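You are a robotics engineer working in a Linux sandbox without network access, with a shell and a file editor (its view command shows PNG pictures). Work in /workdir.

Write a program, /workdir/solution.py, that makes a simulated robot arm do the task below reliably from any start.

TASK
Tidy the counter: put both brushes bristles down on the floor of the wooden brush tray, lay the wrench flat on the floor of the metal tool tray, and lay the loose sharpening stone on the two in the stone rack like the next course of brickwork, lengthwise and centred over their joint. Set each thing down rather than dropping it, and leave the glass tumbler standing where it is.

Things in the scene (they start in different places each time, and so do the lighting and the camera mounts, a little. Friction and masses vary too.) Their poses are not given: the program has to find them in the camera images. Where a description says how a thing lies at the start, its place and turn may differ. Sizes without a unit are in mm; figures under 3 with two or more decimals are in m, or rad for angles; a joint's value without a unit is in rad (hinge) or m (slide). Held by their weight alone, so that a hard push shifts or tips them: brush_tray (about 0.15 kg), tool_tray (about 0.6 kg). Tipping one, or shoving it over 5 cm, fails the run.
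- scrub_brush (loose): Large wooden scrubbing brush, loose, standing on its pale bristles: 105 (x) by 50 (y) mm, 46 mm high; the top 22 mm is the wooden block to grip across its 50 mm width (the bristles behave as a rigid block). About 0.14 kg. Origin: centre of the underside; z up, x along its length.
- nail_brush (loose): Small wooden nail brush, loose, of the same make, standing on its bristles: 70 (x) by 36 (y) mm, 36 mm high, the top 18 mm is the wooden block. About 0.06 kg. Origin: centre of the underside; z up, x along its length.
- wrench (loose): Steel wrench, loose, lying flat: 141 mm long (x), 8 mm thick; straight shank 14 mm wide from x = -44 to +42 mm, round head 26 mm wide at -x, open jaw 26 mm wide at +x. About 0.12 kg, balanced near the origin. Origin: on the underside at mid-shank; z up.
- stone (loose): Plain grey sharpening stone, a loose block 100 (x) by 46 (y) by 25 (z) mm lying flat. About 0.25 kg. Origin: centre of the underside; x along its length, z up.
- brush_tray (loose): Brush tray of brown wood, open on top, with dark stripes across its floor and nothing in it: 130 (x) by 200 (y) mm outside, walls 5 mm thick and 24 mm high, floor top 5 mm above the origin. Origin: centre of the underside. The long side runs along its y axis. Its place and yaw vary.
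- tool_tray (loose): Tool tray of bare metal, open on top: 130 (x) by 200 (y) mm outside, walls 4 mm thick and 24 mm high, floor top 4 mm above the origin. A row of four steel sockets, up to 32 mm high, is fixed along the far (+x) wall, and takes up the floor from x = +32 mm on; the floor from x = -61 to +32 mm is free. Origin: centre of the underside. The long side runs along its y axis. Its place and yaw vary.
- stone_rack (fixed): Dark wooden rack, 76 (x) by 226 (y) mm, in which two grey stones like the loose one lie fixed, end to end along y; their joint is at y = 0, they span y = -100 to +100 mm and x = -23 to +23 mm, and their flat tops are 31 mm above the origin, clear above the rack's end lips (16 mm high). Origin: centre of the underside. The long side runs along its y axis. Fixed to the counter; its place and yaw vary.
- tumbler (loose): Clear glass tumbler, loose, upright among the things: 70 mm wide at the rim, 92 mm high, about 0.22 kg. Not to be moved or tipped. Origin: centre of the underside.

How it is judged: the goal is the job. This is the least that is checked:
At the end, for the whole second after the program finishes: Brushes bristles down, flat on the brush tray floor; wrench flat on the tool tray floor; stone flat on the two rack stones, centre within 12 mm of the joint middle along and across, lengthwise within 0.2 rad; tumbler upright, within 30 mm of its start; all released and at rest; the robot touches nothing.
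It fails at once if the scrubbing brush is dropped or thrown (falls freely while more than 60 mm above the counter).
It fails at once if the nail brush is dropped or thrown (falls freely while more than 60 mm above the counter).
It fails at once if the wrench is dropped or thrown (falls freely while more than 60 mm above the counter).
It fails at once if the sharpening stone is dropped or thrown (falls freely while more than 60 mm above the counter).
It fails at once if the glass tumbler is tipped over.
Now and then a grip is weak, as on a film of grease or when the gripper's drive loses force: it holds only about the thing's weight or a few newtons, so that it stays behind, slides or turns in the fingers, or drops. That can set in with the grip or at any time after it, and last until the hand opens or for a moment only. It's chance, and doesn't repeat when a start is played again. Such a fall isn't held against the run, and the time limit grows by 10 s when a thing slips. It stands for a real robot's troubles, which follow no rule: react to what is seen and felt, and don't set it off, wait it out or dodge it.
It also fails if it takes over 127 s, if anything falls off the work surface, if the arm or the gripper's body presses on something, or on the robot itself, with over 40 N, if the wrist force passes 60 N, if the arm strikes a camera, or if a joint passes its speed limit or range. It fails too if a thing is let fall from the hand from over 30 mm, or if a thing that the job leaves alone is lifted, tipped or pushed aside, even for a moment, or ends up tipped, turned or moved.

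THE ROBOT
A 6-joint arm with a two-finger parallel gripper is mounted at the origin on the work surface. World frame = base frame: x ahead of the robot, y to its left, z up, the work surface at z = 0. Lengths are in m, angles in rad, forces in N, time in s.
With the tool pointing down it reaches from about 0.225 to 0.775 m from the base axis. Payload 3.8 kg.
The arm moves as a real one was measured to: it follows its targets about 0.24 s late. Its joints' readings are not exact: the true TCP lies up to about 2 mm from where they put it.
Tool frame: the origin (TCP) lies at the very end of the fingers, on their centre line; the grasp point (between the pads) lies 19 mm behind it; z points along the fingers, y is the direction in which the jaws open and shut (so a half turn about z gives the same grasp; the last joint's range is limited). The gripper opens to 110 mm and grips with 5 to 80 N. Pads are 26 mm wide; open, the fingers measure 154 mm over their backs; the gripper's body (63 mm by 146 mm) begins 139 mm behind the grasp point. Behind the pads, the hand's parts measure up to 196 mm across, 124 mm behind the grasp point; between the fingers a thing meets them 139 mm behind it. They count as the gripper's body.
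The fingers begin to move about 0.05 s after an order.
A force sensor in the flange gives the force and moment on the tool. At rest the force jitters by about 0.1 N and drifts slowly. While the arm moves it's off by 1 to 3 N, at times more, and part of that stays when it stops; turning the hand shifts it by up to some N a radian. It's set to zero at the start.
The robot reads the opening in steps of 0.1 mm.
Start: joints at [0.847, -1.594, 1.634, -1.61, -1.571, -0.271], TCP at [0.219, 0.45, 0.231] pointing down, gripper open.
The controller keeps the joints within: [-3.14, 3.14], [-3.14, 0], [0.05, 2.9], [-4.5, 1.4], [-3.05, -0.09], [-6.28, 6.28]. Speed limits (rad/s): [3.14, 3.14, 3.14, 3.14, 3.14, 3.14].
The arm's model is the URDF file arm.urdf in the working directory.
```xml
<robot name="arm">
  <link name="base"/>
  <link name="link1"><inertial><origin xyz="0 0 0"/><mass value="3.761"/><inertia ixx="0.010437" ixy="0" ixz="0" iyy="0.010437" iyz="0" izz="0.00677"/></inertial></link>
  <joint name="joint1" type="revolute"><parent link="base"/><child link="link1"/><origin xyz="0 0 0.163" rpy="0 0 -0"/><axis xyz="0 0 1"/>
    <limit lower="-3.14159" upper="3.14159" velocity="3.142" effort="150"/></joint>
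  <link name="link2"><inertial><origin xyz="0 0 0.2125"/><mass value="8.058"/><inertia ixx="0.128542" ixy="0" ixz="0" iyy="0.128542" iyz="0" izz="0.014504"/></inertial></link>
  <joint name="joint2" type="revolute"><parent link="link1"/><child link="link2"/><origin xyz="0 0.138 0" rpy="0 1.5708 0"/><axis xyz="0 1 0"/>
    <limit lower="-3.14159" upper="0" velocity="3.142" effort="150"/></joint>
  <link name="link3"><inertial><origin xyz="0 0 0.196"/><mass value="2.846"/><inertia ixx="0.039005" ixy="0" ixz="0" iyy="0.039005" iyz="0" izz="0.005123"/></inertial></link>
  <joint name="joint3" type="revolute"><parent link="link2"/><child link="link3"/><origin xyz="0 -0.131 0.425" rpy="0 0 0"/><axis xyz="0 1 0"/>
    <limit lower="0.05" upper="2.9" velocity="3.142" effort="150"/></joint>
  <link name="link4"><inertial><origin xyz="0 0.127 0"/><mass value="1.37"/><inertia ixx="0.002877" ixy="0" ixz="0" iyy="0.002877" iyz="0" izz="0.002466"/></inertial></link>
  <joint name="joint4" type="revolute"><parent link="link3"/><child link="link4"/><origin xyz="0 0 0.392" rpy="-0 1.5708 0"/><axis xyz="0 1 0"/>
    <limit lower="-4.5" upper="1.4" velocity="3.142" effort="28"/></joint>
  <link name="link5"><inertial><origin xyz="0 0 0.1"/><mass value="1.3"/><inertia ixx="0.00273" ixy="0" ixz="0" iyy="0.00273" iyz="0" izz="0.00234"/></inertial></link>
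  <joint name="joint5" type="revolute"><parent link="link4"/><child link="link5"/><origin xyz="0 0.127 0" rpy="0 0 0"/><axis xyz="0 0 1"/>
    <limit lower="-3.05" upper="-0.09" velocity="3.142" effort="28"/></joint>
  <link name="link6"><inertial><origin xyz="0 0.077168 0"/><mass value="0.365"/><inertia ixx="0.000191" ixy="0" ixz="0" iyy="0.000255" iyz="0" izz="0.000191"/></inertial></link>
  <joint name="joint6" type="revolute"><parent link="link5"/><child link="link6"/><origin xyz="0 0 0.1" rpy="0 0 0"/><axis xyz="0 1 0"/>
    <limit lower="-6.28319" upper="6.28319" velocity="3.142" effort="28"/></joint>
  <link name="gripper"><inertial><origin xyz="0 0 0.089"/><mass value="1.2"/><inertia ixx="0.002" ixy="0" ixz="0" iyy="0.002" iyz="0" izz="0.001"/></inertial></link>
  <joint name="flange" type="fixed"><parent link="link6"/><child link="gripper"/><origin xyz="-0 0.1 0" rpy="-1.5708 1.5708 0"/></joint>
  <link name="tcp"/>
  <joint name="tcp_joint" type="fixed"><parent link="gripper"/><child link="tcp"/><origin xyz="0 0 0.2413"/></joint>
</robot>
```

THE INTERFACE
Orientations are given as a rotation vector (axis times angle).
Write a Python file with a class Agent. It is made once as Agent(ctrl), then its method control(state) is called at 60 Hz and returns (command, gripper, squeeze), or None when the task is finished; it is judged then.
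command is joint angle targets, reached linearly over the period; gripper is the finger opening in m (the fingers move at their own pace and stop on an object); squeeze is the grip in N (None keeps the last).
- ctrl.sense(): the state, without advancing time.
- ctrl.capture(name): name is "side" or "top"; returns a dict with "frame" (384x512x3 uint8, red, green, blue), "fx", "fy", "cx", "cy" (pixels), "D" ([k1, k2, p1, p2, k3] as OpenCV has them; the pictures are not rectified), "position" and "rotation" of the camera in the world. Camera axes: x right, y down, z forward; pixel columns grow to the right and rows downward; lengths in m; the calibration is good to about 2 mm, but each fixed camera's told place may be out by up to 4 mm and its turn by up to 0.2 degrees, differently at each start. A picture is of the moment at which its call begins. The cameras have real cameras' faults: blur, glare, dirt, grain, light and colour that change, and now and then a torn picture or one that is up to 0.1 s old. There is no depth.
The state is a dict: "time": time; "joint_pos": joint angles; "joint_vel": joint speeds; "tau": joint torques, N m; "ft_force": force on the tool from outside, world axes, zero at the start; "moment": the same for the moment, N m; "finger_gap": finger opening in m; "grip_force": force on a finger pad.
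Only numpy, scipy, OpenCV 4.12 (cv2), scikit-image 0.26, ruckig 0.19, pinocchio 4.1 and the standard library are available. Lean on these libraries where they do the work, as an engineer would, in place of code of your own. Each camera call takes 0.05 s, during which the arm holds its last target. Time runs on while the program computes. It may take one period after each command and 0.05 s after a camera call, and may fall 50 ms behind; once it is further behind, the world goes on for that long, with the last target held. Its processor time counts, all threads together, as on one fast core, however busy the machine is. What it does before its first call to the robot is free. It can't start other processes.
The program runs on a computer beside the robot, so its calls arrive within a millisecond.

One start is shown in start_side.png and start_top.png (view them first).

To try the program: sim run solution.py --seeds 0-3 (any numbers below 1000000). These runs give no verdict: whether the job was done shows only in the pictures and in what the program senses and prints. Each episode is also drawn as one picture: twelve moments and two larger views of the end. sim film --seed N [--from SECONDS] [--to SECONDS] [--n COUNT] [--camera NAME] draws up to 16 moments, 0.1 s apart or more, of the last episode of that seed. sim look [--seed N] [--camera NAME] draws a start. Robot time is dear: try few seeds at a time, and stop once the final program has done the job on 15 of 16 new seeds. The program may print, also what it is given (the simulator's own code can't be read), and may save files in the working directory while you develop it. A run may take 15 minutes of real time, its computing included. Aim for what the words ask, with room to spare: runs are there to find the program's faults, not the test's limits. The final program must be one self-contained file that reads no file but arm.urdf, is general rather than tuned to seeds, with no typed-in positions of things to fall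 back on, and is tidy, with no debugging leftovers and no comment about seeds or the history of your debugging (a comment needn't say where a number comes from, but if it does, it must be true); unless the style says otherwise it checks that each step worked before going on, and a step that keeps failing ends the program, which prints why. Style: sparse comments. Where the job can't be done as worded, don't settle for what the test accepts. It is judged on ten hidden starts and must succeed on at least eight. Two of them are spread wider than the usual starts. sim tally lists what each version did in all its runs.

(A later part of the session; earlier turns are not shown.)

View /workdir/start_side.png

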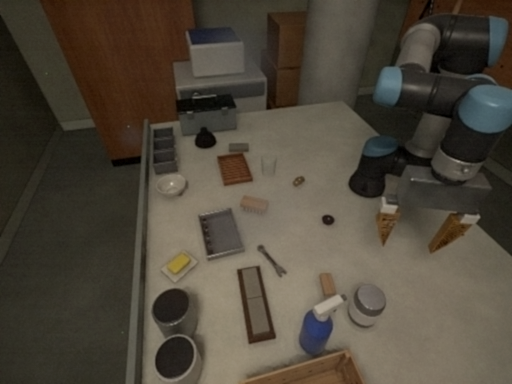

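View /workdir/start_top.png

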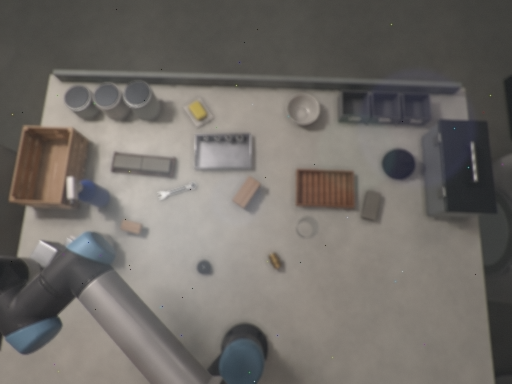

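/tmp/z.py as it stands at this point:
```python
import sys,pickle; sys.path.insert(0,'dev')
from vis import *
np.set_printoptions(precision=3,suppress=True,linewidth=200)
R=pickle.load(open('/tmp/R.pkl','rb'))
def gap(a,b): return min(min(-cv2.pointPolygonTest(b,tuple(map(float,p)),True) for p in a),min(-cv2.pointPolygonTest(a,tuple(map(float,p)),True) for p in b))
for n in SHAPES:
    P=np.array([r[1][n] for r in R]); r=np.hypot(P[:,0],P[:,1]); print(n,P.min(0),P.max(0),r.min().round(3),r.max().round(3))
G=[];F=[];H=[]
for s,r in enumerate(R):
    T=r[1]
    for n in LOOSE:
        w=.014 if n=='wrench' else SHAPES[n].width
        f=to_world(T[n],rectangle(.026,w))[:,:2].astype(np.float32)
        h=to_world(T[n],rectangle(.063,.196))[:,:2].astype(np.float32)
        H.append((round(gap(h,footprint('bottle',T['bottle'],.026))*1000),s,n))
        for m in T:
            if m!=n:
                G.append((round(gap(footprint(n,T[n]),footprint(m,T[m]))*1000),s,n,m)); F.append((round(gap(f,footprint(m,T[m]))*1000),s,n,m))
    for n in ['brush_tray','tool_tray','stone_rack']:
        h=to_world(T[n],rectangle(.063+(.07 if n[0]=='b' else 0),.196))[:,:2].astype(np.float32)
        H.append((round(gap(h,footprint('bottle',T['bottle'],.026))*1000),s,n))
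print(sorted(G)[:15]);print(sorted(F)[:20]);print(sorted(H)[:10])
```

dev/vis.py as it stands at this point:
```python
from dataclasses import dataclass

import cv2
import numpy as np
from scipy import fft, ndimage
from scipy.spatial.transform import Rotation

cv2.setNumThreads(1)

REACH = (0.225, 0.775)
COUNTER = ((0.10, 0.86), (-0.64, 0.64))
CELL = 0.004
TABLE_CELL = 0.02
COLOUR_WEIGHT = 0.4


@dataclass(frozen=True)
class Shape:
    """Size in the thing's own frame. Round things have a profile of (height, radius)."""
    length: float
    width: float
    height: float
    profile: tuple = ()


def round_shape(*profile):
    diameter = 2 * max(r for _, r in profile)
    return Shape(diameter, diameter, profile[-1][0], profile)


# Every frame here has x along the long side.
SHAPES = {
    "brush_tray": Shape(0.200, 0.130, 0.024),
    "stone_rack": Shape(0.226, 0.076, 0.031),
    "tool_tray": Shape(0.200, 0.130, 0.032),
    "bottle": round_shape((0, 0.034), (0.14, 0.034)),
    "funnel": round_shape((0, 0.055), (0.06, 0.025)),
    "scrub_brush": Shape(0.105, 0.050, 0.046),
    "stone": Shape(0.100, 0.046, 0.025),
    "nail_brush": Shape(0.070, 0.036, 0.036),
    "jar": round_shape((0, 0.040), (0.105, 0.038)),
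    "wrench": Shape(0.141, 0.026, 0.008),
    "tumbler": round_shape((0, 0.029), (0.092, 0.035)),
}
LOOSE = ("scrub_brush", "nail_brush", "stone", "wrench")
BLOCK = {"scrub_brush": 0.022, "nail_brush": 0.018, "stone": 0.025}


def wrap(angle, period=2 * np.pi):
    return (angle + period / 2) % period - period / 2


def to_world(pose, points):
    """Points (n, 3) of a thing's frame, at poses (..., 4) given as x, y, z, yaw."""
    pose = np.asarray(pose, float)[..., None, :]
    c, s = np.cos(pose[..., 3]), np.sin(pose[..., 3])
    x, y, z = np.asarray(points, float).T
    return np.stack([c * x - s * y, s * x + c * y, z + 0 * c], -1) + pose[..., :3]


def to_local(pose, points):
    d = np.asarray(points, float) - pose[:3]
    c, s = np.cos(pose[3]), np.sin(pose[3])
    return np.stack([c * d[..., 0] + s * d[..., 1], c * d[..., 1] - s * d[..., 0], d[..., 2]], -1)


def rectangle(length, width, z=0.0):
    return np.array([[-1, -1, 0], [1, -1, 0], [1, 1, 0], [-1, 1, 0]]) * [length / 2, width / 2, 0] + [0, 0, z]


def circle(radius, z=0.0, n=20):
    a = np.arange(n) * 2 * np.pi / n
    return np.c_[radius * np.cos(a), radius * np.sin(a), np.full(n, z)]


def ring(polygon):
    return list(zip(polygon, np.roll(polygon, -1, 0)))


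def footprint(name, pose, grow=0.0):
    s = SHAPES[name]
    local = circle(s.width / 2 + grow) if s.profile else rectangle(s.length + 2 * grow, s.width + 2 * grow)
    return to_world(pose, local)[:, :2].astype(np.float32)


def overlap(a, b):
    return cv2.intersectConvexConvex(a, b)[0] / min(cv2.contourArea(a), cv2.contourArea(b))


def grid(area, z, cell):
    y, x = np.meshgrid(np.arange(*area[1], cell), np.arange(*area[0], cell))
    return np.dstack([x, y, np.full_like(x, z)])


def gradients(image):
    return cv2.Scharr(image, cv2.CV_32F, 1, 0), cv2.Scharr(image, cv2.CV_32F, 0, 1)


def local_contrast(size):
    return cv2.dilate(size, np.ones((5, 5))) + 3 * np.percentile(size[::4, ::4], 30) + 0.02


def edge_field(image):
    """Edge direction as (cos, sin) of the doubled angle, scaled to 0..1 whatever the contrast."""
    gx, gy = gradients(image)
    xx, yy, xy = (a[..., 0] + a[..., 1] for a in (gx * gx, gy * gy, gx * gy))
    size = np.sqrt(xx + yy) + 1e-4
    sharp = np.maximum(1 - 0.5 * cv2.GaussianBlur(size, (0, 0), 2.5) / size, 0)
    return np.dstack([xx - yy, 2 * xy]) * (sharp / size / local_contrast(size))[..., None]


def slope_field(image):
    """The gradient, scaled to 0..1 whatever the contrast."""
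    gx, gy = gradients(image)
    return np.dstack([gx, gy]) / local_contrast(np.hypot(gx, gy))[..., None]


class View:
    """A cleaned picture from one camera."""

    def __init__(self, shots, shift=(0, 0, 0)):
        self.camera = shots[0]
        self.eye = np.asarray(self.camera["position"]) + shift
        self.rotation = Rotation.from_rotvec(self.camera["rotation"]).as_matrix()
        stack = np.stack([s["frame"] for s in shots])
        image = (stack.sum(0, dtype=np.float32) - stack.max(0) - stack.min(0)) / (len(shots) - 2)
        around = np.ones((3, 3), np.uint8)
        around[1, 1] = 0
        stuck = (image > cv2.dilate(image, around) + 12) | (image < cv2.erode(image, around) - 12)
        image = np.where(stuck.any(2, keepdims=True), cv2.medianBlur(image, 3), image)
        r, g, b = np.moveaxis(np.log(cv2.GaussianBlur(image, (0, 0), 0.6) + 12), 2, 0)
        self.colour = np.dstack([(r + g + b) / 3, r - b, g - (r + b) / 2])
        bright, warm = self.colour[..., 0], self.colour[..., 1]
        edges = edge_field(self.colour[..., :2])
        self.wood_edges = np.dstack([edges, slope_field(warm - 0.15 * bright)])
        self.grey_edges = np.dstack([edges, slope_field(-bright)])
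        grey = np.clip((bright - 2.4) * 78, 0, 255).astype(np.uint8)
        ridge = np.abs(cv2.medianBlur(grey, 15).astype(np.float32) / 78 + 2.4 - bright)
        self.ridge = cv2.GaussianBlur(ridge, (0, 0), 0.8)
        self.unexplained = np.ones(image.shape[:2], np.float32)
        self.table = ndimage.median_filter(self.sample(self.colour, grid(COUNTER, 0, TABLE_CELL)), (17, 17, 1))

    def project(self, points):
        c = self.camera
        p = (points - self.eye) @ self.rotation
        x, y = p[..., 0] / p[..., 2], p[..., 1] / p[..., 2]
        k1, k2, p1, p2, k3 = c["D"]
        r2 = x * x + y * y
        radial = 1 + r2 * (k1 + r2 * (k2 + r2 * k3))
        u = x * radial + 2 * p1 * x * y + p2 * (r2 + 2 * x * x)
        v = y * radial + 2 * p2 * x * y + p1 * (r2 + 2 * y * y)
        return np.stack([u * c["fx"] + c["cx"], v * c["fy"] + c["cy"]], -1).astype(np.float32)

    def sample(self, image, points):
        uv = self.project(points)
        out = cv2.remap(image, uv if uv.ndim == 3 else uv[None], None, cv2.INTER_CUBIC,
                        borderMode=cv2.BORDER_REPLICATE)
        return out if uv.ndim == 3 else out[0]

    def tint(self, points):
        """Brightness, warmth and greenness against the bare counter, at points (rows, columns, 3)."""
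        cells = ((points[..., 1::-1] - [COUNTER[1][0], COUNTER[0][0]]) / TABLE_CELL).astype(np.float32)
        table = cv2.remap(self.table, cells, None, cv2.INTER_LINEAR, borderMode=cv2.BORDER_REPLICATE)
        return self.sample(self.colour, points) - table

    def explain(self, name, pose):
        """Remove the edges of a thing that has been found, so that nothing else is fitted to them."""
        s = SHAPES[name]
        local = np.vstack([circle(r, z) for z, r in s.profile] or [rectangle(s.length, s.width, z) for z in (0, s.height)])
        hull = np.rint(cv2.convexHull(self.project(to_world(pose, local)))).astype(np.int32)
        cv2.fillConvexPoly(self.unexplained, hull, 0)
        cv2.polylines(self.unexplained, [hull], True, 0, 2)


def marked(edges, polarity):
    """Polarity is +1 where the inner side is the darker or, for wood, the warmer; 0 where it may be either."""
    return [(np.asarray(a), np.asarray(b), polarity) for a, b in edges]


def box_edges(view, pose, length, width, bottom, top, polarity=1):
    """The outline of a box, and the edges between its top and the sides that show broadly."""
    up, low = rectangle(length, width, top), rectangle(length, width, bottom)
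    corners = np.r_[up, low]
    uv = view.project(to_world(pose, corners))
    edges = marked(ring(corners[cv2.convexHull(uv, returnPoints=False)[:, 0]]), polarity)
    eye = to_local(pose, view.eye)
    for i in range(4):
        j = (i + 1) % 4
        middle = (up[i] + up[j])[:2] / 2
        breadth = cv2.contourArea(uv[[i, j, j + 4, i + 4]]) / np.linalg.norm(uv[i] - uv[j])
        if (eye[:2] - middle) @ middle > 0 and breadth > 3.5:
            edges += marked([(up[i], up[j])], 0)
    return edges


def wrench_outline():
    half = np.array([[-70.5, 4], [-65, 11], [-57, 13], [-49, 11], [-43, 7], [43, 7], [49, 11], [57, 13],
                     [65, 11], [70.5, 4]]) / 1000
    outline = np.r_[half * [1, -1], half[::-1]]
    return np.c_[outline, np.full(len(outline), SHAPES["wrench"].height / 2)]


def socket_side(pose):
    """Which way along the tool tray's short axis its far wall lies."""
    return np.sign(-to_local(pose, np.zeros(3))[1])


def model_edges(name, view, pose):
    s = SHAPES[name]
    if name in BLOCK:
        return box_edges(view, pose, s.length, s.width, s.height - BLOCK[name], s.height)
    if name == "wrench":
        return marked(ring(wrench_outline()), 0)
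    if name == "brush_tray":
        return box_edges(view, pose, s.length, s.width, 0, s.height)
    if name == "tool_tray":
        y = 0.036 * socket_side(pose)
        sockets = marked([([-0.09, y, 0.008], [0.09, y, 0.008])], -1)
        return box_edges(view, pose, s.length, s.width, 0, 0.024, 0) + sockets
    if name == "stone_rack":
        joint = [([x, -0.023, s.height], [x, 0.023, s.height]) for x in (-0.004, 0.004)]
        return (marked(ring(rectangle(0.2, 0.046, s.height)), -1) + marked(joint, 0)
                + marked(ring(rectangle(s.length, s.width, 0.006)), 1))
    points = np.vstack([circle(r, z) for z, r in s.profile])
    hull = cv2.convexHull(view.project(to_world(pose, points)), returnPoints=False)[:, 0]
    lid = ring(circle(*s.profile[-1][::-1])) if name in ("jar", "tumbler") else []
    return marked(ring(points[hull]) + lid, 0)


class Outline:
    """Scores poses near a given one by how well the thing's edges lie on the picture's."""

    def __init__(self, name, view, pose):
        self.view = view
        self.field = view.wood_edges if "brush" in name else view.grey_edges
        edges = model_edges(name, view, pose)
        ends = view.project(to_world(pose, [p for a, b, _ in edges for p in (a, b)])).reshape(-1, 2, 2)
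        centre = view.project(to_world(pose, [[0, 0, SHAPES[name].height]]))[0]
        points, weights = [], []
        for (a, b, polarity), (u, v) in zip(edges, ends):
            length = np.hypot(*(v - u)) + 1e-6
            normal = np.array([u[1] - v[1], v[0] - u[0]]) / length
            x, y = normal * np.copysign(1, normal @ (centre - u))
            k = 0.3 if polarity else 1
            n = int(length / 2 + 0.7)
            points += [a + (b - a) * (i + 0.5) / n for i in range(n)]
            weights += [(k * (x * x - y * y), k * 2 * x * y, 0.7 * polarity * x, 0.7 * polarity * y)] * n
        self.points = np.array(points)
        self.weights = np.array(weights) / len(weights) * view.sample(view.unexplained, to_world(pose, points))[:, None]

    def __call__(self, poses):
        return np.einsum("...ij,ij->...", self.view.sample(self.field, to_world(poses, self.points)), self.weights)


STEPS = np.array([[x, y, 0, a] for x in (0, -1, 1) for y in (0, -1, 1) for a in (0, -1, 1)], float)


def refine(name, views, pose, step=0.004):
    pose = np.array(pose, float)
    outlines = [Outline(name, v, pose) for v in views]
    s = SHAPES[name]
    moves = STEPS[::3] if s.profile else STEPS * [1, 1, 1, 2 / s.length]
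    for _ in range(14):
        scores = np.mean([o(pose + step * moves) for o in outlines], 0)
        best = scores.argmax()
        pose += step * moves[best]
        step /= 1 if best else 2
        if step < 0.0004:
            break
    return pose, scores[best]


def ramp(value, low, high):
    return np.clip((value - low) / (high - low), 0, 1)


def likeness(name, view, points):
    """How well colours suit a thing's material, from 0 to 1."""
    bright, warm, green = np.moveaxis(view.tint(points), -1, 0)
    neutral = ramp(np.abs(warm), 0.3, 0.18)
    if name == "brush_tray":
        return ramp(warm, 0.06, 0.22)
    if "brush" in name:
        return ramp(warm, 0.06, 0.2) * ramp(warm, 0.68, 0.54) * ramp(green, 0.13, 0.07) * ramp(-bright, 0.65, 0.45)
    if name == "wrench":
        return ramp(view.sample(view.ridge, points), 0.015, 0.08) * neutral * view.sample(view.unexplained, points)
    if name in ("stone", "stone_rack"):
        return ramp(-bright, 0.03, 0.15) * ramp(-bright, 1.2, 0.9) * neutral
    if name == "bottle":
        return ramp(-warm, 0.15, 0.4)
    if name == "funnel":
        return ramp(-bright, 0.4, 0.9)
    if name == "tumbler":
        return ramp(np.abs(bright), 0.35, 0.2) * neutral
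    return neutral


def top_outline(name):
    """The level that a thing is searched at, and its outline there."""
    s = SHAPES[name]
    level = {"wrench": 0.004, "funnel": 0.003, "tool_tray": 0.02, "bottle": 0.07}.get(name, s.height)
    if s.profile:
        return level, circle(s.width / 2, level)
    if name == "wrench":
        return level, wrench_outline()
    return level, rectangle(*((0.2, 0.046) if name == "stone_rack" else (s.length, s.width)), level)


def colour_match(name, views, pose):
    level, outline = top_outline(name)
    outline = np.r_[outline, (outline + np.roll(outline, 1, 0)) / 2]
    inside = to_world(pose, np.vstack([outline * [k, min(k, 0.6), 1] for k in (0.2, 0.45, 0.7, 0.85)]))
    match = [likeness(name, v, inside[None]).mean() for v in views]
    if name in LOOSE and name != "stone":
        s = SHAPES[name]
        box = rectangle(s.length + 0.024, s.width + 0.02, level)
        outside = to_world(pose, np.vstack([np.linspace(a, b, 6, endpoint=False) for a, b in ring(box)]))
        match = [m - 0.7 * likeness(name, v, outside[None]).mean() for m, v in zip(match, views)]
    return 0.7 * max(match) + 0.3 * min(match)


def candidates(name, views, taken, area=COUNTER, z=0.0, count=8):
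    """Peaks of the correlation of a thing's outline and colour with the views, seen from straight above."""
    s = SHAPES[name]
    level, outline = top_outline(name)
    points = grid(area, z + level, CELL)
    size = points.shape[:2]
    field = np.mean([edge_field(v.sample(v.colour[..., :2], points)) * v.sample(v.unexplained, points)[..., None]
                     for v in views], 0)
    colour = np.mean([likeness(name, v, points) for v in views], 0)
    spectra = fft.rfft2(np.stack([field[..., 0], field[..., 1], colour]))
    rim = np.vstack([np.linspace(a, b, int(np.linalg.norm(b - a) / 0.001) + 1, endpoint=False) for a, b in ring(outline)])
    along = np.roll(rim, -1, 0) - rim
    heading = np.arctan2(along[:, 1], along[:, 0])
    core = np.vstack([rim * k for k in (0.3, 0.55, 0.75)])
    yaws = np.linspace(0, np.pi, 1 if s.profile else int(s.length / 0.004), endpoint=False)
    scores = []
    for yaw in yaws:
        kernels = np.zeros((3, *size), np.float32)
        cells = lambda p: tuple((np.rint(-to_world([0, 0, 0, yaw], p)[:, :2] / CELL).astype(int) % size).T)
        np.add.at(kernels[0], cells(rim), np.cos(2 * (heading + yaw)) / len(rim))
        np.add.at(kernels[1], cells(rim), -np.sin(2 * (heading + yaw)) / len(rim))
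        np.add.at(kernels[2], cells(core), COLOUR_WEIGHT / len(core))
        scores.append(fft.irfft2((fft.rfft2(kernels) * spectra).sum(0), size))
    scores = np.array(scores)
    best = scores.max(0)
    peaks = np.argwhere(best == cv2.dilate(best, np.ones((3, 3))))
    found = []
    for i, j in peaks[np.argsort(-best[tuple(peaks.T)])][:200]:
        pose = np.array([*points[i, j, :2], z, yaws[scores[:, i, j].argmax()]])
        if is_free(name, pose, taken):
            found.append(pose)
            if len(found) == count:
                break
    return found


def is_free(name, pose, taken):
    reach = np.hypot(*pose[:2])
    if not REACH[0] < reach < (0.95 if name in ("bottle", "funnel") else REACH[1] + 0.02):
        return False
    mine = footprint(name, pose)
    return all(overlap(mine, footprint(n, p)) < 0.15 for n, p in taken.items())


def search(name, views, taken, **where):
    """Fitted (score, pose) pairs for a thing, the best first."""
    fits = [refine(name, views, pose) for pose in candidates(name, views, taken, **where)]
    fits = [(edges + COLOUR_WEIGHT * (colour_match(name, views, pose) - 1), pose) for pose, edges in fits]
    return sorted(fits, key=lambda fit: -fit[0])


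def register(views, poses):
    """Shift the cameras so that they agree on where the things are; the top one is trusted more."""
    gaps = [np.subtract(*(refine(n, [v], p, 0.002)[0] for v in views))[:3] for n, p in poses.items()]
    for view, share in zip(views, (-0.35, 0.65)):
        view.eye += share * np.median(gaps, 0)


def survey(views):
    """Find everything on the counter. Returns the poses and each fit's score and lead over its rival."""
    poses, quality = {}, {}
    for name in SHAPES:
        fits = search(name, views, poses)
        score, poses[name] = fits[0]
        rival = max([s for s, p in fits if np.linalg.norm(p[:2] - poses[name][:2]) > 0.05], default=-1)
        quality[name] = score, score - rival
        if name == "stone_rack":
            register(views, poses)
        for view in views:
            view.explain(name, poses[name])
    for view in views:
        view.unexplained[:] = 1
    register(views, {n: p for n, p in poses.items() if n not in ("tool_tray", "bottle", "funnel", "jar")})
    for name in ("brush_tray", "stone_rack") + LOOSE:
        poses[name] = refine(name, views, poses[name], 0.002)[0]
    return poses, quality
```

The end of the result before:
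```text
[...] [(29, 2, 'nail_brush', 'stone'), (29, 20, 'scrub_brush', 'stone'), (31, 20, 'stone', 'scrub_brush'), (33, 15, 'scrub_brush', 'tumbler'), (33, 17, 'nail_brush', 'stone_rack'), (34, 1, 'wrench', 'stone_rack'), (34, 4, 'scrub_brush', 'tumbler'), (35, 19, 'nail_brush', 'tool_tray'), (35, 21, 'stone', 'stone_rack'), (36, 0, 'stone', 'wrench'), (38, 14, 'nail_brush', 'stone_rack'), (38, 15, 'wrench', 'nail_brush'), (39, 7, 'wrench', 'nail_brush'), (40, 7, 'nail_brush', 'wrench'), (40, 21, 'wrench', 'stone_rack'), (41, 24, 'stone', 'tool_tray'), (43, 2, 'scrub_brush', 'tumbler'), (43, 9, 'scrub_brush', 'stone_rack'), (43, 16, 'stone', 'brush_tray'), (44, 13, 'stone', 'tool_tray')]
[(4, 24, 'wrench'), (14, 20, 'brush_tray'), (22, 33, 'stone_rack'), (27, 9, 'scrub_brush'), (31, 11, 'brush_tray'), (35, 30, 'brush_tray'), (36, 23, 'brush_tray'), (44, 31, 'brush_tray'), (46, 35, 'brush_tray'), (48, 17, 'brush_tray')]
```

```bash
cd /workdir; python - <<'E'
s=open('dev/vis.py').read()
s=s.replace('''    gaps = [np.sub''','''    for view in views:
        view.unexplained[:] = 1
    gaps = [np.sub''')
s=s.replace('''        for view in views:
            view.explain(name, poses[name])
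    for view in views:
        view.unexplained[:] = 1
''','''        for view in views:
            view.explain(poses)
''')
a=s.index("    def explain"); b=s.index("def marked")
s=s[:a]+'''    def explain(self, poses):
        """Mask the things that have been found, so that nothing else is fitted to their edges."""
        self.unexplained[:] = 1
        for name, pose in poses.items():
            s = SHAPES[name]
            levels = [circle(r, z) for z, r in s.profile] or [rectangle(s.length, s.width, z) for z in (0, s.height)]
            hull = np.rint(cv2.convexHull(self.project(to_world(pose, np.vstack(levels))))).astype(np.int32)
            cv2.fillConvexPoly(self.unexplained, hull, 0)
            cv2.polylines(self.unexplained, [hull], True, 0, 2)


'''+s[b:]
s=s.replace("view.unexplained[:] = 1\n    gaps","view.explain({})\n    gaps")
s=s.replace("else REACH[1] + 0.02)","else REACH[1])")
open('dev/vis.py','w').write(s)
E
export OMP_NUM_THREADS=1; python dev/tv.py $(seq 0 35); python /tmp/z.py
```

```text
  0 brush_t 0.57/0.32  stone_r 0.52/0.48  tool_tr 0.28/0.13  bottle 0.27/0.50  funnel 0.44/0.39  scrub_b 0.60/0.42  stone 0.46/0.15  nail_br 0.62/0.52  jar 0.30/0.12  wrench 0.25/0.31  tumbler 0.24/0.11  t=2.1 [ 1.95  -1.625]
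  1 brush_t 0.58/0.29  stone_r 0.46/0.22  tool_tr 0.35/0.22  bottle 0.31/0.53  funnel 0.54/0.47  scrub_b 0.66/0.49  stone 0.64/0.38  nail_br 0.62/0.52  jar 0.26/0.15  wrench 0.45/0.43  tumbler 0.22/0.16  t=2.2 [-2.6    2.763]
  2 brush_t 0.58/0.38  stone_r 0.50/0.44  tool_tr 0.37/0.20  bottle 0.34/0.55  funnel 0.56/0.38  scrub_b 0.59/0.50  stone 0.57/0.25  nail_br 0.58/0.50  jar 0.30/0.14  wrench 0.46/0.56  tumbler 0.35/0.29  t=2.4 [-2.275 -6.013]
  3 brush_t 0.61/0.39  stone_r 0.50/0.53  tool_tr 0.26/0.10  bottle 0.17/0.36  funnel 0.52/0.46  scrub_b 0.52/0.34  stone 0.43/0.26  nail_br 0.52/0.52  jar 0.39/0.30  wrench 0.34/0.38  tumbler 0.21/0.14  t=1.9 [ 0.325 -2.6  ]
  4 brush_t 0.52/0.34  stone_r 0.48/0.51  tool_tr 0.26/1.26  bottle 0.26/0.48  funnel 0.61/0.52  scrub_b 0.61/0.50  stone 0.61/0.47  nail_br 0.62/0.54  jar 0.33/0.22  wrench 0.36/0.37  tumbler 0.20/0.12  t=2.2 [-4.062 -3.737]
  5 brush_t 0.54/0.30  stone_r 0.52/0.38  tool_tr 0.39/0.23  bottle 0.25/0.52  funnel 0.57/0.49  scrub_b 0.45/0.36  stone 0.49/0.29  nail_br 0.58/0.50  jar 0.29/0.14  wrench 0.16/0.22  tumbler 0.19/0.10  t=2.3 [-3.25  -0.325]
  6 brush_t 0.55/1.55  stone_r 0.49/0.51  tool_tr 0.25/0.14  bottle 0.26/0.46  funnel 0.50/0.43  scrub_b 0.59/0.44  stone 0.62/0.43  nail_br 0.62/0.50  jar 0.26/0.16  wrench 0.29/0.43  tumbler 0.26/0.20  t=2.0 [-1.625 -3.25 ]
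  7 brush_t 0.59/0.37  stone_r 0.51/0.34  tool_tr 0.31/1.31  bottle 0.31/0.53  funnel 0.57/0.53  scrub_b 0.55/0.36  stone 0.51/0.32  nail_br 0.61/0.62  jar 0.33/0.21  wrench 0.47/0.48  tumbler 0.33/0.22  t=2.1 [-2.437 -1.138]
  8 brush_t 0.62/0.30  stone_r 0.51/0.40  tool_tr 0.32/1.32  bottle 0.33/0.55  funnel 0.54/0.48  scrub_b 0.65/0.49  stone 0.62/0.41  nail_br 0.62/0.47  jar 0.25/0.07  wrench 0.27/0.29  tumbler 0.31/0.20  t=2.3 [0.812 1.462]
  9 brush_t 0.57/0.39  stone_r 0.53/0.47  tool_tr 0.37/0.23  bottle 0.28/0.51  funnel 0.52/0.48  scrub_b 0.55/0.40  stone 0.51/0.33  nail_br 0.63/0.60  jar 0.25/0.11  wrench 0.36/0.41  tumbler 0.26/0.19  t=2.3 [-0.487 -3.9  ]
 10 brush_t 0.56/0.27  stone_r 0.55/0.49  tool_tr 0.33/0.20  bottle 0.31/0.52  funnel 0.55/0.60  scrub_b 0.66/0.49  stone 0.62/0.28  nail_br 0.58/0.34  jar 0.23/0.09  wrench 0.32/0.25  tumbler 0.15/0.08  t=2.3 [ 0.    -6.337]
 11 brush_t 0.45/1.45  stone_r 0.31/0.31  tool_tr 0.25/0.08  bottle 0.36/0.57  funnel 0.38/0.33  scrub_b 0.42/0.33  stone 0.57/0.43  nail_br 0.31/0.21  jar 0.34/0.27  wrench 0.11/0.15  tumbler 0.23/0.14  t=2.3 [-5.525 -0.163]
 12 brush_t 0.59/0.38  stone_r 0.48/0.25  tool_tr 0.29/1.29  bottle 0.33/0.52  funnel 0.43/0.37  scrub_b 0.64/0.51  stone 0.42/0.18  nail_br 0.56/0.40  jar 0.32/0.14  wrench 0.16/0.13  tumbler 0.38/0.27  t=2.0 [-2.112  0.162]
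 13 brush_t 0.60/0.39  stone_r 0.56/0.44  tool_tr 0.35/0.18  bottle 0.34/0.52  funnel 0.55/0.41  scrub_b 0.59/0.49  stone 0.66/0.42  nail_br 0.65/0.47  jar 0.32/0.18  wrench 0.28/0.37  tumbler 0.37/0.29  t=2.2 [2.437 0.812]
 14 brush_t 0.61/0.39  stone_r 0.48/0.38  tool_tr 0.30/0.16  bottle 0.32/0.53  funnel 0.54/0.56  scrub_b 0.59/0.49  stone 0.48/0.21  nail_br 0.60/0.51  jar 0.29/0.14  wrench 0.39/0.36  tumbler 0.41/0.30  t=2.2 [-3.25  1.95]
 15 brush_t 0.59/0.33  stone_r 0.50/1.50  tool_tr 0.30/0.21  bottle 0.36/0.51  funnel 0.34/0.24  scrub_b 0.62/0.43  stone 0.61/0.29  nail_br 0.56/0.49  jar 0.31/0.19  wrench 0.25/0.29  tumbler 0.31/0.24  t=2.1 [ 0.   -1.95]
 16 brush_t 0.56/1.56  stone_r 0.50/1.50  tool_tr 0.31/1.31  bottle 0.33/0.55  funnel 0.48/0.44  scrub_b 0.61/0.52  stone 0.49/0.24  nail_br 0.51/0.38  jar 0.28/0.14  wrench 0.13/0.12  tumbler 0.28/0.16  t=2.0 [-4.062  0.325]
 17 brush_t 0.56/0.39  stone_r 0.45/0.26  tool_tr 0.36/0.19  bottle 0.29/0.50  funnel 0.47/0.36  scrub_b 0.59/0.43  stone 0.56/0.33  nail_br 0.60/0.38  jar 0.29/0.12  wrench 0.32/0.37  tumbler 0.30/0.22  t=2.3 [-4.713  2.437]
 18 brush_t 0.55/0.29  stone_r 0.52/0.55  tool_tr 0.33/0.22  bottle 0.41/0.60  funnel 0.57/0.76  scrub_b 0.57/0.46  stone 0.63/0.44  nail_br 0.63/0.40  jar 0.26/0.16  wrench 0.41/0.59  tumbler 0.13/0.04! t=2.2 [-0.813 -4.225]
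 19 brush_t 0.57/0.37  stone_r 0.47/0.40  tool_tr 0.28/1.28  bottle 0.35/0.58  funnel 0.54/0.41  scrub_b 0.61/0.46  stone 0.58/0.34  nail_br 0.62/0.49  jar 0.28/0.14  wrench 0.25/0.20  tumbler 0.23/0.12  t=2.0 [-2.438  3.575]
 20 brush_t 0.59/0.43  stone_r 0.48/0.40  tool_tr 0.32/0.20  bottle 0.32/0.55  funnel 0.55/0.46  scrub_b 0.64/0.50  stone 0.61/0.56  nail_br 0.59/0.39  jar 0.30/0.17  wrench 0.29/0.28  tumbler 0.31/0.23  t=2.3 [-3.737 -0.813]
 21 brush_t 0.60/0.33  stone_r 0.55/1.55  tool_tr 0.32/0.18  bottle 0.30/0.45  funnel 0.56/0.54  scrub_b 0.63/0.47  stone 0.53/0.26  nail_br 0.57/0.58  jar 0.28/0.12  wrench 0.32/0.23  tumbler 0.32/0.24  t=2.1 [ 2.113 -0.162]
 22 brush_t 0.59/0.26  stone_r 0.49/0.53  tool_tr 0.26/0.08  bottle 0.30/0.51  funnel 0.57/0.52  scrub_b 0.67/0.52  stone 0.60/0.36  nail_br 0.48/0.42  jar 0.30/0.11  wrench 0.29/0.26  tumbler 0.35/0.23  t=2.3 [ 0.812 -1.95 ]
 23 brush_t 0.52/0.32  stone_r 0.56/0.31  tool_tr 0.39/0.25  bottle 0.32/0.52  funnel 0.51/0.55  scrub_b 0.58/0.39  stone 0.38/0.10  nail_br 0.64/0.53  jar 0.27/0.10  wrench 0.24/0.20  tumbler 0.28/0.19  t=2.1 [-0.325 -2.437]
 24 brush_t 0.51/0.22  stone_r 0.45/0.34  tool_tr 0.36/0.23  bottle 0.29/0.49  funnel 0.53/0.34  scrub_b 0.60/0.49  stone 0.55/0.40  nail_br 0.57/0.62  jar 0.33/0.15  wrench 0.23/0.31  tumbler 0.30/0.21  t=2.1 [-3.738  5.2  ]
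 25 brush_t 0.60/0.36  stone_r 0.55/0.45  tool_tr 0.30/0.16  bottle 0.28/0.47  funnel 0.43/0.42  scrub_b 0.54/0.38  stone 0.48/0.21  nail_br 0.56/0.54  jar 0.26/0.13  wrench 0.28/0.33  tumbler 0.26/0.16  t=2.0 [-1.625 -1.137]
 26 brush_t 0.54/1.54  stone_r 0.45/0.45  tool_tr 0.31/0.22  bottle 0.25/0.45  funnel 0.58/0.54  scrub_b 0.67/0.52  stone 0.56/0.39  nail_br 0.60/0.48  jar 0.24/0.11  wrench 0.43/0.61  tumbler 0.27/0.21  t=2.3 [-5.85  -1.138]
 27 brush_t 0.53/1.53  stone_r 0.46/0.20  tool_tr 0.29/0.17  bottle 0.27/0.46  funnel 0.45/0.48  scrub_b 0.59/0.45  stone 0.55/0.32  nail_br 0.66/0.65  jar 0.30/0.16  wrench 0.29/0.28  tumbler 0.36/0.29  t=2.2 [ 3.088 -4.225]
 28 brush_t 0.62/0.37  stone_r 0.56/0.43  tool_tr 0.34/0.17  bottle 0.37/0.57  funnel 0.45/0.49  scrub_b 0.65/0.53  stone 0.46/0.08  nail_br 0.53/0.49  jar 0.26/0.17  wrench 0.28/0.22  tumbler 0.26/0.16  t=2.3 [-2.6   -0.487]
 29 brush_t 0.60/0.36  stone_r 0.52/0.43  tool_tr 0.40/0.20  bottle 0.32/0.47  funnel 0.43/0.49  scrub_b 0.60/0.47  stone 0.48/0.19  nail_br 0.59/0.54  jar 0.34/0.17  wrench 0.40/0.38  tumbler 0.29/0.14  t=2.2 [-1.138 -4.387]
 30 brush_t 0.53/0.42  stone_r 0.39/0.37  tool_tr 0.38/0.28  bottle 0.32/0.48  funnel 0.45/0.35  scrub_b 0.61/0.51  stone 0.63/0.44  nail_br 0.67/0.69  jar 0.28/0.10  wrench 0.19/0.13  tumbler 0.38/0.31  t=2.1 [-5.525  1.463]
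 31 brush_t 0.56/0.32  stone_r 0.45/1.45  tool_tr 0.25/0.16  bottle 0.28/0.50  funnel 0.53/0.60  scrub_b 0.55/0.46  stone 0.49/0.41  nail_br 0.63/0.40  jar 0.22/0.14  wrench 0.13/0.34  tumbler 0.12/0.05! t=2.2 [5.038 0.975]
 32 brush_t 0.59/0.39  stone_r 0.45/0.40  tool_tr 0.33/0.23  bottle 0.25/0.47  funnel 0.55/0.39  scrub_b 0.62/0.47  stone 0.65/0.43  nail_br 0.63/0.60  jar 0.31/0.15  wrench 0.17/0.24  tumbler 0.36/0.26  t=2.2 [-2.6   1.95]
 33 brush_t 0.64/0.33  stone_r 0.61/0.53  tool_tr 0.34/0.23  bottle 0.31/0.54  funnel 0.55/0.50  scrub_b 0.70/0.58  stone 0.41/0.10  nail_br 0.62/0.55  jar 0.29/0.17  wrench 0.40/0.41  tumbler 0.19/0.12  t=2.1 [ 0.65  -2.925]
 34 brush_t 0.59/0.33  stone_r 0.55/0.52  tool_tr 0.30/0.18  bottle 0.37/0.57  funnel 0.48/0.44  scrub_b 0.64/0.44  stone 0.61/0.33  nail_br 0.60/0.56  jar 0.27/0.09  wrench 0.26/0.28  tumbler 0.40/0.28  t=2.0 [ 1.138 -2.763]
 35 brush_t 0.66/0.46  stone_r 0.54/0.42  tool_tr 0.33/0.16  bottle 0.32/0.50  funnel 0.53/0.39  scrub_b 0.63/0.55  stone 0.66/0.49  nail_br 0.63/0.45  jar 0.31/0.21  wrench 0.38/0.44  tumbler 0.27/0.20  t=2.2 [ 0.   -3.25]
brush_tray [-0.5  0.5  2.5] [ 2.2  3.  12.9]
stone_rack [0.  0.5 0. ] [1.2 1.4 6.9]
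tool_tray [0.5 1.  5. ] [ 5.6  4.9 30.2]
bottle [ 1.  -2.8  0. ] [2.4 4.7 0. ]
funnel [4.  5.5 0. ] [1.9 2.9 0. ]
scrub_brush [  0.   -2.5 -19. ] [ 1.9  3.6 57.5]
stone [ 0.  0. -5.] [ 3.5  4.3 42.1]
nail_brush [-0.5 -4.3  7.1] [  2.    2.6 100.3]
jar [3.  4.5 0. ] [3.4 3.9 0. ]
wrench [ 0.5  2.  -3.5] [ 2.7  3.2 45.5]
tumbler [0.  0.8 0. ] [1.5 2.3 0. ]
brush_tray [ 0.508 -0.38   0.     1.44 ] [0.712 0.38  0.    1.696] 0.577 0.717
stone_rack [ 0.48  -0.38   0.     1.454] [0.705 0.365 0.    1.687] 0.535 0.706
tool_tray [ 0.496 -0.357  0.     1.45 ] [0.716 0.385 0.    1.716] 0.566 0.725
bottle [0.501 0.473 0.    0.   ] [0.707 0.543 0.    0.   ] 0.716 0.852
funnel [ 0.445 -0.541  0.     0.   ] [ 0.693 -0.377  0.     0.   ] 0.656 0.845
scrub_brush [ 0.296 -0.419  0.     0.102] [0.555 0.45  0.    3.04 ] 0.424 0.638
stone [ 0.276 -0.433  0.    -0.01 ] [0.529 0.431 0.    3.046] 0.419 0.619
nail_brush [ 0.312 -0.373  0.     0.   ] [0.516 0.439 0.    2.985] 0.433 0.617
jar [0.326 0.465 0.    0.   ] [0.455 0.551 0.    0.   ] 0.621 0.7
wrench [ 0.292 -0.39   0.    -0.043] [0.508 0.43  0.    3.052] 0.417 0.613
tumbler [ 0.321 -0.352  0.     0.   ] [0.506 0.367 0.    0.   ] 0.363 0.553
[(23, 5, 'scrub_brush', 'brush_tray'), (23, 17, 'nail_brush', 'stone_rack'), (23, 20, 'scrub_brush', 'stone'), (23, 20, 'stone', 'scrub_brush'), (23, 29, 'wrench', 'tumbler'), (24, 14, 'wrench', 'tumbler'), (26, 2, 'scrub_brush', 'tumbler'), (26, 10, 'wrench', 'tumbler'), (28, 14, 'nail_brush', 'stone_rack'), (28, 24, 'stone', 'tool_tray'), (28, 31, 'stone', 'tumbler'), (29, 7, 'nail_brush', 'wrench'), (29, 7, 'wrench', 'nail_brush'), (29, 17, 'stone', 'stone_rack'), (29, 19, 'nail_brush', 'tool_tray')]
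[(27, 17, 'nail_brush', 'stone_rack'), (30, 2, 'nail_brush', 'stone'), (31, 20, 'scrub_brush', 'stone'), (32, 20, 'stone', 'scrub_brush'), (33, 29, 'stone', 'tool_tray'), (34, 10, 'wrench', 'tumbler'), (34, 15, 'scrub_brush', 'tumbler'), (35, 0, 'stone', 'wrench'), (35, 21, 'stone', 'stone_rack'), (36, 4, 'scrub_brush', 'tumbler'), (37, 15, 'wrench', 'nail_brush'), (38, 1, 'scrub_brush', 'jar'), (38, 14, 'nail_brush', 'stone_rack'), (40, 7, 'wrench', 'nail_brush'), (40, 21, 'wrench', 'stone_rack'), (41, 7, 'nail_brush', 'wrench'), (42, 2, 'scrub_brush', 'tumbler'), (43, 19, 'nail_brush', 'tool_tray'), (43, 19, 'stone', 'stone_rack'), (44, 31, 'stone', 'tumbler')]
[(5, 20, 'brush_tray'), (26, 33, 'stone_rack'), (36, 11, 'brush_tray'), (38, 30, 'brush_tray'), (40, 23, 'brush_tray'), (44, 9, 'scrub_brush'), (44, 17, 'brush_tray'), (45, 17, 'scrub_brush'), (48, 31, 'brush_tray'), (49, 10, 'brush_tray')]
```

```bash
cd /workdir; cat > dev/mot.py <<'E'


# ---------------------------------------------------------------- planning

TRAVEL_HEIGHT = 0.25
TIP_HEIGHT = {"scrub_brush": 0.023, "nail_brush": 0.017, "stone": 0.006, "wrench": 0.0012}
HOME = {"scrub_brush": "brush_tray", "nail_brush": "brush_tray", "stone": "stone_rack", "wrench": "tool_tray"}
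FLOOR = {"brush_tray": 0.005, "tool_tray": 0.004, "stone_rack": 0.031}
WALL = {"brush_tray": 0.005, "tool_tray": 0.004}


def grip_width(name):
    return 0.014 if name == "wrench" else SHAPES[name].width


def offset(pose, x=0.0, y=0.0, z=0.0, turn=0.0):
    return np.r_[to_world(pose, [[x, y, z]])[0], pose[3] + turn]


def border(length, width, n=8):
    return np.vstack([np.linspace(a, b, n, endpoint=False) for a, b in ring(rectangle(length, width))])


def solids(poses):
    """The scene as upright prisms: (pose, half length, half width, corner radius, height of the top)."""
    out = []
    for name, pose in poses.items():
        s = SHAPES[name]
        if name in WALL:
            half = WALL[name] / 2
            for side in (-1, 1):
                out.append((offset(pose, x=side * (s.length / 2 - half)), half, s.width / 2, 0, 0.024))
                out.append((offset(pose, y=side * (s.width / 2 - half)), s.length / 2, half, 0, 0.024))
            if name == "tool_tray":
                out.append((offset(pose, y=0.047 * socket_side(pose)), s.length / 2, 0.015, 0, s.height))
        elif name == "stone_rack":
            out += [(pose, s.length / 2, s.width / 2, 0, 0.016), (pose, 0.1, 0.023, 0, s.height)]
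        elif name == "bottle":
            out.append((pose, 0, 0, 0.058, 0.22))  # with its spray head, whichever way that points
        elif name == "funnel":
            out += [(pose, 0, 0, 0.055, 0.04), (pose, 0, 0, 0.035, 0.1)]
        elif s.profile:
            out.append((pose, 0, 0, s.width / 2, s.height))
        else:
            out.append((pose, s.length / 2, s.width / 2, 0, pose[2] + s.height))
    return out


def distance(solid, points):
    pose, half_length, half_width, radius, _ = solid
    d = np.abs(to_local(pose, points)[..., :2]) - [half_length, half_width]
    return np.linalg.norm(np.maximum(d, 0), axis=-1) + np.minimum(d.max(-1), 0) - radius


def hand_parts(opening):
    """Outlines of the hand in the tool frame, each with its height above the fingertips."""
    parts = [(np.vstack([border(0.026, thick, 4) + [0, side * (opening + thick) / 2, 0] for side in (-1, 1)]), height)
             for thick, height in ((0.009, 0), (0.014, 0.03), (0.022, 0.06))]
    return parts + [(border(0.066, 0.196), 0.14)]


def hand_clearance(tcp, opening, obstacles):
    gaps = [distance(solid, to_world(tcp, outline)).min() for outline, height in hand_parts(opening)
            for solid in obstacles if solid[4] + 0.003 > tcp[2] + height]
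    return min(gaps, default=1.0)


def plan_grasp(name, pose, obstacles):
    """The hand pose and opening with most room, as near the thing's middle as may be."""
    options = []
    for shift in (0, -0.006, 0.006, -0.012, 0.012, -0.02, 0.02):
        tcp = offset(pose, x=shift, z=TIP_HEIGHT[name])
        for margin in (0.014, 0.011, 0.008, 0.006):
            opening = grip_width(name) + 2 * margin
            room = hand_clearance(tcp, opening, obstacles)
            options.append((min(room, margin) + 0.1 * min(room, 0.015) - 0.15 * abs(shift), room, shift, tcp, opening))
    return max(options, key=lambda option: option[0])


def plan_route(name, start, goal, obstacles):
    """Hand poses for carrying a thing level and as low as is safe, round the tall things."""
    carried = np.vstack([border(SHAPES[name].length + 0.01, 0.1), border(0.07, 0.05, 2)])
    parts = [(carried, -TIP_HEIGHT[name]), (border(0.066, 0.196), 0.14)]
    middle, chord = (start + goal) / 2, (goal - start)[:2]
    across = np.r_[-chord[1], chord[0], 0, 0] / max(np.linalg.norm(chord), 1e-6)
    vias = [[]] + [[middle + along * (goal - start) + aside * across]
                   for along in (0, -0.3, 0.3) for aside in (0.06, -0.06, 0.12, -0.12, 0.18, -0.18)]
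    options = []
    for via in vias:
        route = np.array([start, *via, goal])
        path = np.vstack([np.linspace(a, b, 20) for a, b in zip(route, route[1:])])
        reach = np.hypot(path[:, 0], path[:, 1])
        if via and (reach.min() < 0.3 or reach.max() > 0.73):
            continue
        height = max(start[2], goal[2], 0.028 + TIP_HEIGHT[name])
        for outline, above_tips in parts:
            swept = to_world(path, outline)
            tops = [solid[4] for solid in obstacles if solid[4] - above_tips > height and distance(solid, swept).min() < 0.012]
            height = max(tops, default=height + above_tips) - above_tips
        route[:, 2] = height + 0.022
        length = np.linalg.norm(np.diff(route[:, :2], axis=0), axis=1).sum()
        options.append((length + 0.1 * len(via) + 6 * height, route))
    return min(options, key=lambda option: option[0])[1]


def home_poses(name, poses):
    """Where a thing may go. The brushes make a T, the nail brush at the end with more room for the hand."""
    base = poses[HOME[name]]
    z = FLOOR[HOME[name]]
    if name == "stone":
        return offset(base, z=z)
    if name == "wrench":
        return offset(base, y=-0.0145 * socket_side(base), z=z)
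    end = max((-1, 1), key=lambda e: np.linalg.norm((offset(base, x=0.06 * e) - poses["bottle"])[:2]))
    if name == "nail_brush":
        return offset(base, x=0.059 * end, z=z, turn=np.pi / 2)
    return offset(base, x=-0.030 * end, z=z)


# ---------------------------------------------------------------- motion

PERIOD = 1 / 60
LEAD = 0.11
SQUEEZE = 22.0
TOUCH_FORCE = 4.0
BUMP_FORCE = 14.0


class StepFailed(Exception):
    pass


class Arm:
    """Moves the downward-pointing hand, whose pose is x, y, z and yaw. Moves are generators, one step a period."""

    def __init__(self):
        self.model = pin.buildModelFromUrdf("arm.urdf")
        self.data = self.model.createData()
        self.frame = self.model.getFrameId("tcp")
        self.opening, self.squeeze = 0.11, SQUEEZE
        self.forces = deque(maxlen=12)
        self.state = self.joints = self.target = None

    def update(self, state):
        self.state = state
        self.forces.append(np.asarray(state["ft_force"]))
        if self.joints is None:
            self.joints = np.array(state["joint_pos"])
            self.target = self.pose()

    def pose(self):
        pin.framesForwardKinematics(self.model, self.data, np.asarray(self.state["joint_pos"]))
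        tcp = self.data.oMf[self.frame]
        return np.r_[tcp.translation, np.arctan2(tcp.rotation[1, 0], tcp.rotation[0, 0])]

    def force(self, samples=3):
        return np.mean(list(self.forces)[-samples:], 0)

    def command(self, pose):
        c, s = np.cos(pose[3]), np.sin(pose[3])
        rotation = np.array([[c, s, 0], [s, -c, 0], [0, 0, -1]])
        q = self.joints
        for _ in range(3):
            jacobian = pin.computeFrameJacobian(self.model, self.data, q, self.frame, pin.LOCAL_WORLD_ALIGNED)
            tcp = pin.updateFramePlacement(self.model, self.data, self.frame)
            error = np.r_[pose[:3] - tcp.translation, pin.log3(rotation @ tcp.rotation.T)]
            q = q + jacobian.T @ np.linalg.solve(jacobian @ jacobian.T + 1e-5 * np.eye(6), error)
        step = q - self.joints
        self.joints = self.joints + step * min(1, 2.7 * PERIOD / max(np.abs(step).max(), 1e-9))

    def wait(self, seconds, check=None):
        for _ in range(round(seconds / PERIOD)):
            self.command(self.target)
            yield
            if check:
                check()

    def follow(self, start, goal, speeds, rates, to_pose, check):
        generator, given, result = ruckig.Ruckig(4, PERIOD), ruckig.InputParameter(4), ruckig.OutputParameter(4)
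        given.current_position, given.target_position = list(start), list(goal)
        given.max_velocity, given.max_acceleration, given.max_jerk = speeds, rates, [10 * a for a in rates]
        given.synchronization = ruckig.Synchronization.Phase
        status = ruckig.Result.Working
        while status == ruckig.Result.Working:
            status = generator.update(given, result)
            result.pass_to_input(given)
            position = np.array(result.new_position)
            self.target = to_pose(position)
            self.command(to_pose(position + LEAD * np.array(result.new_velocity)))
            yield
            if check:
                check()

    def move(self, goal, speed=0.3, rate=1.0, check=None):
        yield from self.follow(self.target, goal, [speed] * 3 + [1.5], [rate] * 3 + [4.0], lambda p: p, check)

    def move_to_height(self, z, **how):
        yield from self.move(np.r_[self.target[:2], z, self.target[3]], **how)

    def swing(self, goal):
        """Travel round the base, high above everything."""
        def polar(p):
            azimuth = np.arctan2(p[1], p[0])
            return np.array([np.hypot(p[0], p[1]), azimuth, p[2], p[3] - azimuth])

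        def cartesian(p):
            return np.array([p[0] * np.cos(p[1]), p[0] * np.sin(p[1]), p[2], p[3] + p[1]])

        yield from self.follow(polar(self.target), polar(goal), [0.4, 1.5, 0.3, 1.8], [1.2, 3.0, 1.0, 4.0], cartesian, None)

    def nearest_grip(self, pose, origin):
        """The same grip, with the half turn that needs least of the wrist from origin."""
        carried_round = origin[3] + np.arctan2(pose[1], pose[0]) - np.arctan2(origin[1], origin[0])
        yaw = carried_round + wrap(pose[3] - carried_round, np.pi)
        last_joint = self.joints[5] - (yaw - carried_round)
        if abs(last_joint) > 4.0:
            yaw += np.pi * np.sign(last_joint)
        return np.r_[pose[:3], yaw]

    def halt(self, lift=0.0):
        here = self.pose()
        self.target = np.r_[here[:2], here[2] + lift, self.target[3] + wrap(here[3] - self.target[3])]

    def bump_guard(self):
        rest = self.force(6)

        def check():
            if np.linalg.norm(self.force() - rest) > BUMP_FORCE:
                self.halt(lift=0.004)
                raise StepFailed("the hand met something on the way")
        return check

    def touch_down(self, expected, check=None):
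        """Sink until the hand feels support, slowly near the expected height. Returns the height, or None."""
        yield from self.wait(0.15, check)
        rest = self.force(6)[2]
        while self.target[2] > expected - 0.006:
            speed = np.clip(0.008 + 3 * (self.target[2] - expected - 0.004), 0.008, 0.035)
            self.target[2] -= speed * PERIOD
            self.command(self.target - [0, 0, LEAD * speed, 0])
            yield
            if check:
                check()
            if self.force(2)[2] - rest > TOUCH_FORCE:
                self.target[2] = self.pose()[2]
                self.command(self.target + [0, 0, 0.3 * speed, 0])
                yield
                return self.target[2]
        return None

    def set_fingers(self, opening):
        self.opening = opening
        gaps = deque(maxlen=8)
        for _ in range(120):
            yield from self.wait(PERIOD)
            gaps.append(self.state["finger_gap"])
            if len(gaps) == gaps.maxlen and np.ptp(gaps) < 0.00025:
                break


class Agent:
    def __init__(self, ctrl):
        self.ctrl = ctrl
        self.arm = Arm()
        self.poses = {}
        self.script = self.tidy()

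    def control(self, state):
        self.arm.update(state)
        if next(self.script, "finished") == "finished":
            return None
        return self.arm.joints, self.arm.opening, self.arm.squeeze

    def look(self):
        """Swing out of both cameras' way and take pictures."""
        arm = self.arm
        if arm.target[2] < TRAVEL_HEIGHT - 0.001:
            yield from arm.move_to_height(TRAVEL_HEIGHT, speed=0.5, rate=1.5)
        side = np.copysign(1, arm.target[1])
        turn = side * np.pi / 2 - np.arctan2(arm.target[1], arm.target[0])
        yield from arm.swing(np.array([0, side * 0.48, TRAVEL_HEIGHT, arm.target[3] + turn]))
        yield from arm.wait(0.2)
        shots = {"top": [], "side": []}
        for _ in range(8):
            for camera, frames in shots.items():
                frames.append(self.ctrl.capture(camera))
        return shots

    def transfer(self, name):
        arm = self.arm
        obstacles = solids({n: p for n, p in self.poses.items() if n != name})
        _, room, shift, grasp, opening = plan_grasp(name, self.poses[name], obstacles)
        width = grip_width(name)
        grip = arm.nearest_grip(grasp, arm.target)
        shift *= np.cos(grip[3] - grasp[3])
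        arm.opening, arm.squeeze = opening, SQUEEZE
        yield from arm.swing(np.r_[grip[:2], TRAVEL_HEIGHT, grip[3]])
        yield from arm.move_to_height(self.poses[name][2] + SHAPES[name].height + 0.015, speed=0.35)
        yield from arm.wait(0.15)
        if name == "wrench":
            floor = yield from arm.touch_down(self.poses[name][2])
            print("floor", floor)
            if floor is None:
                raise StepFailed("no floor")
            arm.target[2] = floor + TIP_HEIGHT[name]
        else:
            yield from arm.move(grip, speed=0.05, check=arm.bump_guard())
        yield from arm.wait(0.15)
        yield from arm.set_fingers(0.0)
        print(name, "gap", arm.state["finger_gap"], arm.state["grip_force"], "room", room, shift, opening, arm.state["time"])
        if abs(arm.state["finger_gap"] - width) > 0.005:
            raise StepFailed("missed")

        def held():
            if arm.state["finger_gap"] < width / 2:
                raise StepFailed("it slipped from the fingers")

        home = arm.nearest_grip(home_poses(name, self.poses), arm.target)
        goal = offset(home, x=shift, z=arm.target[2] - self.poses[name][2])
        route = plan_route(name, arm.target, goal, obstacles)
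        print("route", route.round(3).tolist())
        yield from arm.move(route[0], speed=0.12, rate=0.5, check=held)
        for point in route[1:]:
            yield from arm.move(point, speed=0.25, rate=0.6, check=held)
        level = yield from arm.touch_down(goal[2], held)
        print("level", level and level - goal[2], arm.state["time"])
        yield from arm.wait(0.2)
        yield from arm.set_fingers(width + 0.012)
        self.poses[name] = home
        yield from arm.move_to_height(arm.target[2] + 0.035, speed=0.15)

    def tidy(self):
        shots = yield from self.look()
        views = [View(s) for s in shots.values()]
        self.poses, quality = survey(views)
        for name in ("stone", "wrench", "nail_brush", "scrub_brush"):
            try:
                yield from self.transfer(name)
            except StepFailed as error:
                print(name, error)
                yield from self.arm.set_fingers(grip_width(name) + 0.012)
            yield from self.look()
E
cat > dev/dbg.py <<'E'


import pickle as _pk, time as _t
_A = Agent
class Agent(_A):
    def __init__(s, ctrl):
        super().__init__(ctrl); s.log=[]; s.looks=[]
    def look(s):
        shots = yield from super().look()
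        s.looks.append((s.arm.state['time'], shots, {k:v.copy() for k,v in s.poses.items()}))
        return shots
    def control(s, st):
        try: r = super().control(st)
        except Exception:
            import traceback; print(traceback.format_exc()); r=None
        s.log.append((st, s.arm.target.copy(), s.arm.pose(), s.arm.opening))
        if r is None:
            _pk.dump(dict(log=s.log, looks=s.looks, poses=s.poses), open('data/r_%d.pkl' % _t.time_ns(), 'wb'))
        return r
E
cat > dev/go.sh <<'E'
#!/bin/bash
cd /workdir
cat solution.py dev/dbg.py > dev/traced.py
for s in "$@"; do sim run dev/traced.py --seeds $s; for f in data/r_*.pkl; do [ -f $f ] && mv $f data/run$s.pkl; done; done
E
chmod +x dev/go.sh
(cat dev/vis.py dev/mot.py) | sed 's/^from dataclasses/from collections import deque\nfrom dataclasses/; s/^import numpy as np/import numpy as np\nimport pinocchio as pin\nimport ruckig/' > solution.py
python - <<'E'
import numpy as np, solution as S
a=S.Arm(); q=np.array([0.847, -1.594, 1.634, -1.61, -1.571, -0.271])
a.update(dict(joint_pos=q,ft_force=np.zeros(3))); print(a.target, a.data.oMf[a.frame].rotation.round(3))
for _ in a.move(a.target+[0,0,0,.5]): pass
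print(a.joints)
E
```

```text
[ 0.21854622  0.44951992  0.23082812 -2.02359624] [[-0.437 -0.899 -0.   ]
 [-0.899  0.437 -0.001]
 [ 0.001  0.    -1.   ]]
[ 0.84685796 -1.59468464  1.63487269 -1.61099428 -1.57079896 -0.77114213]
```

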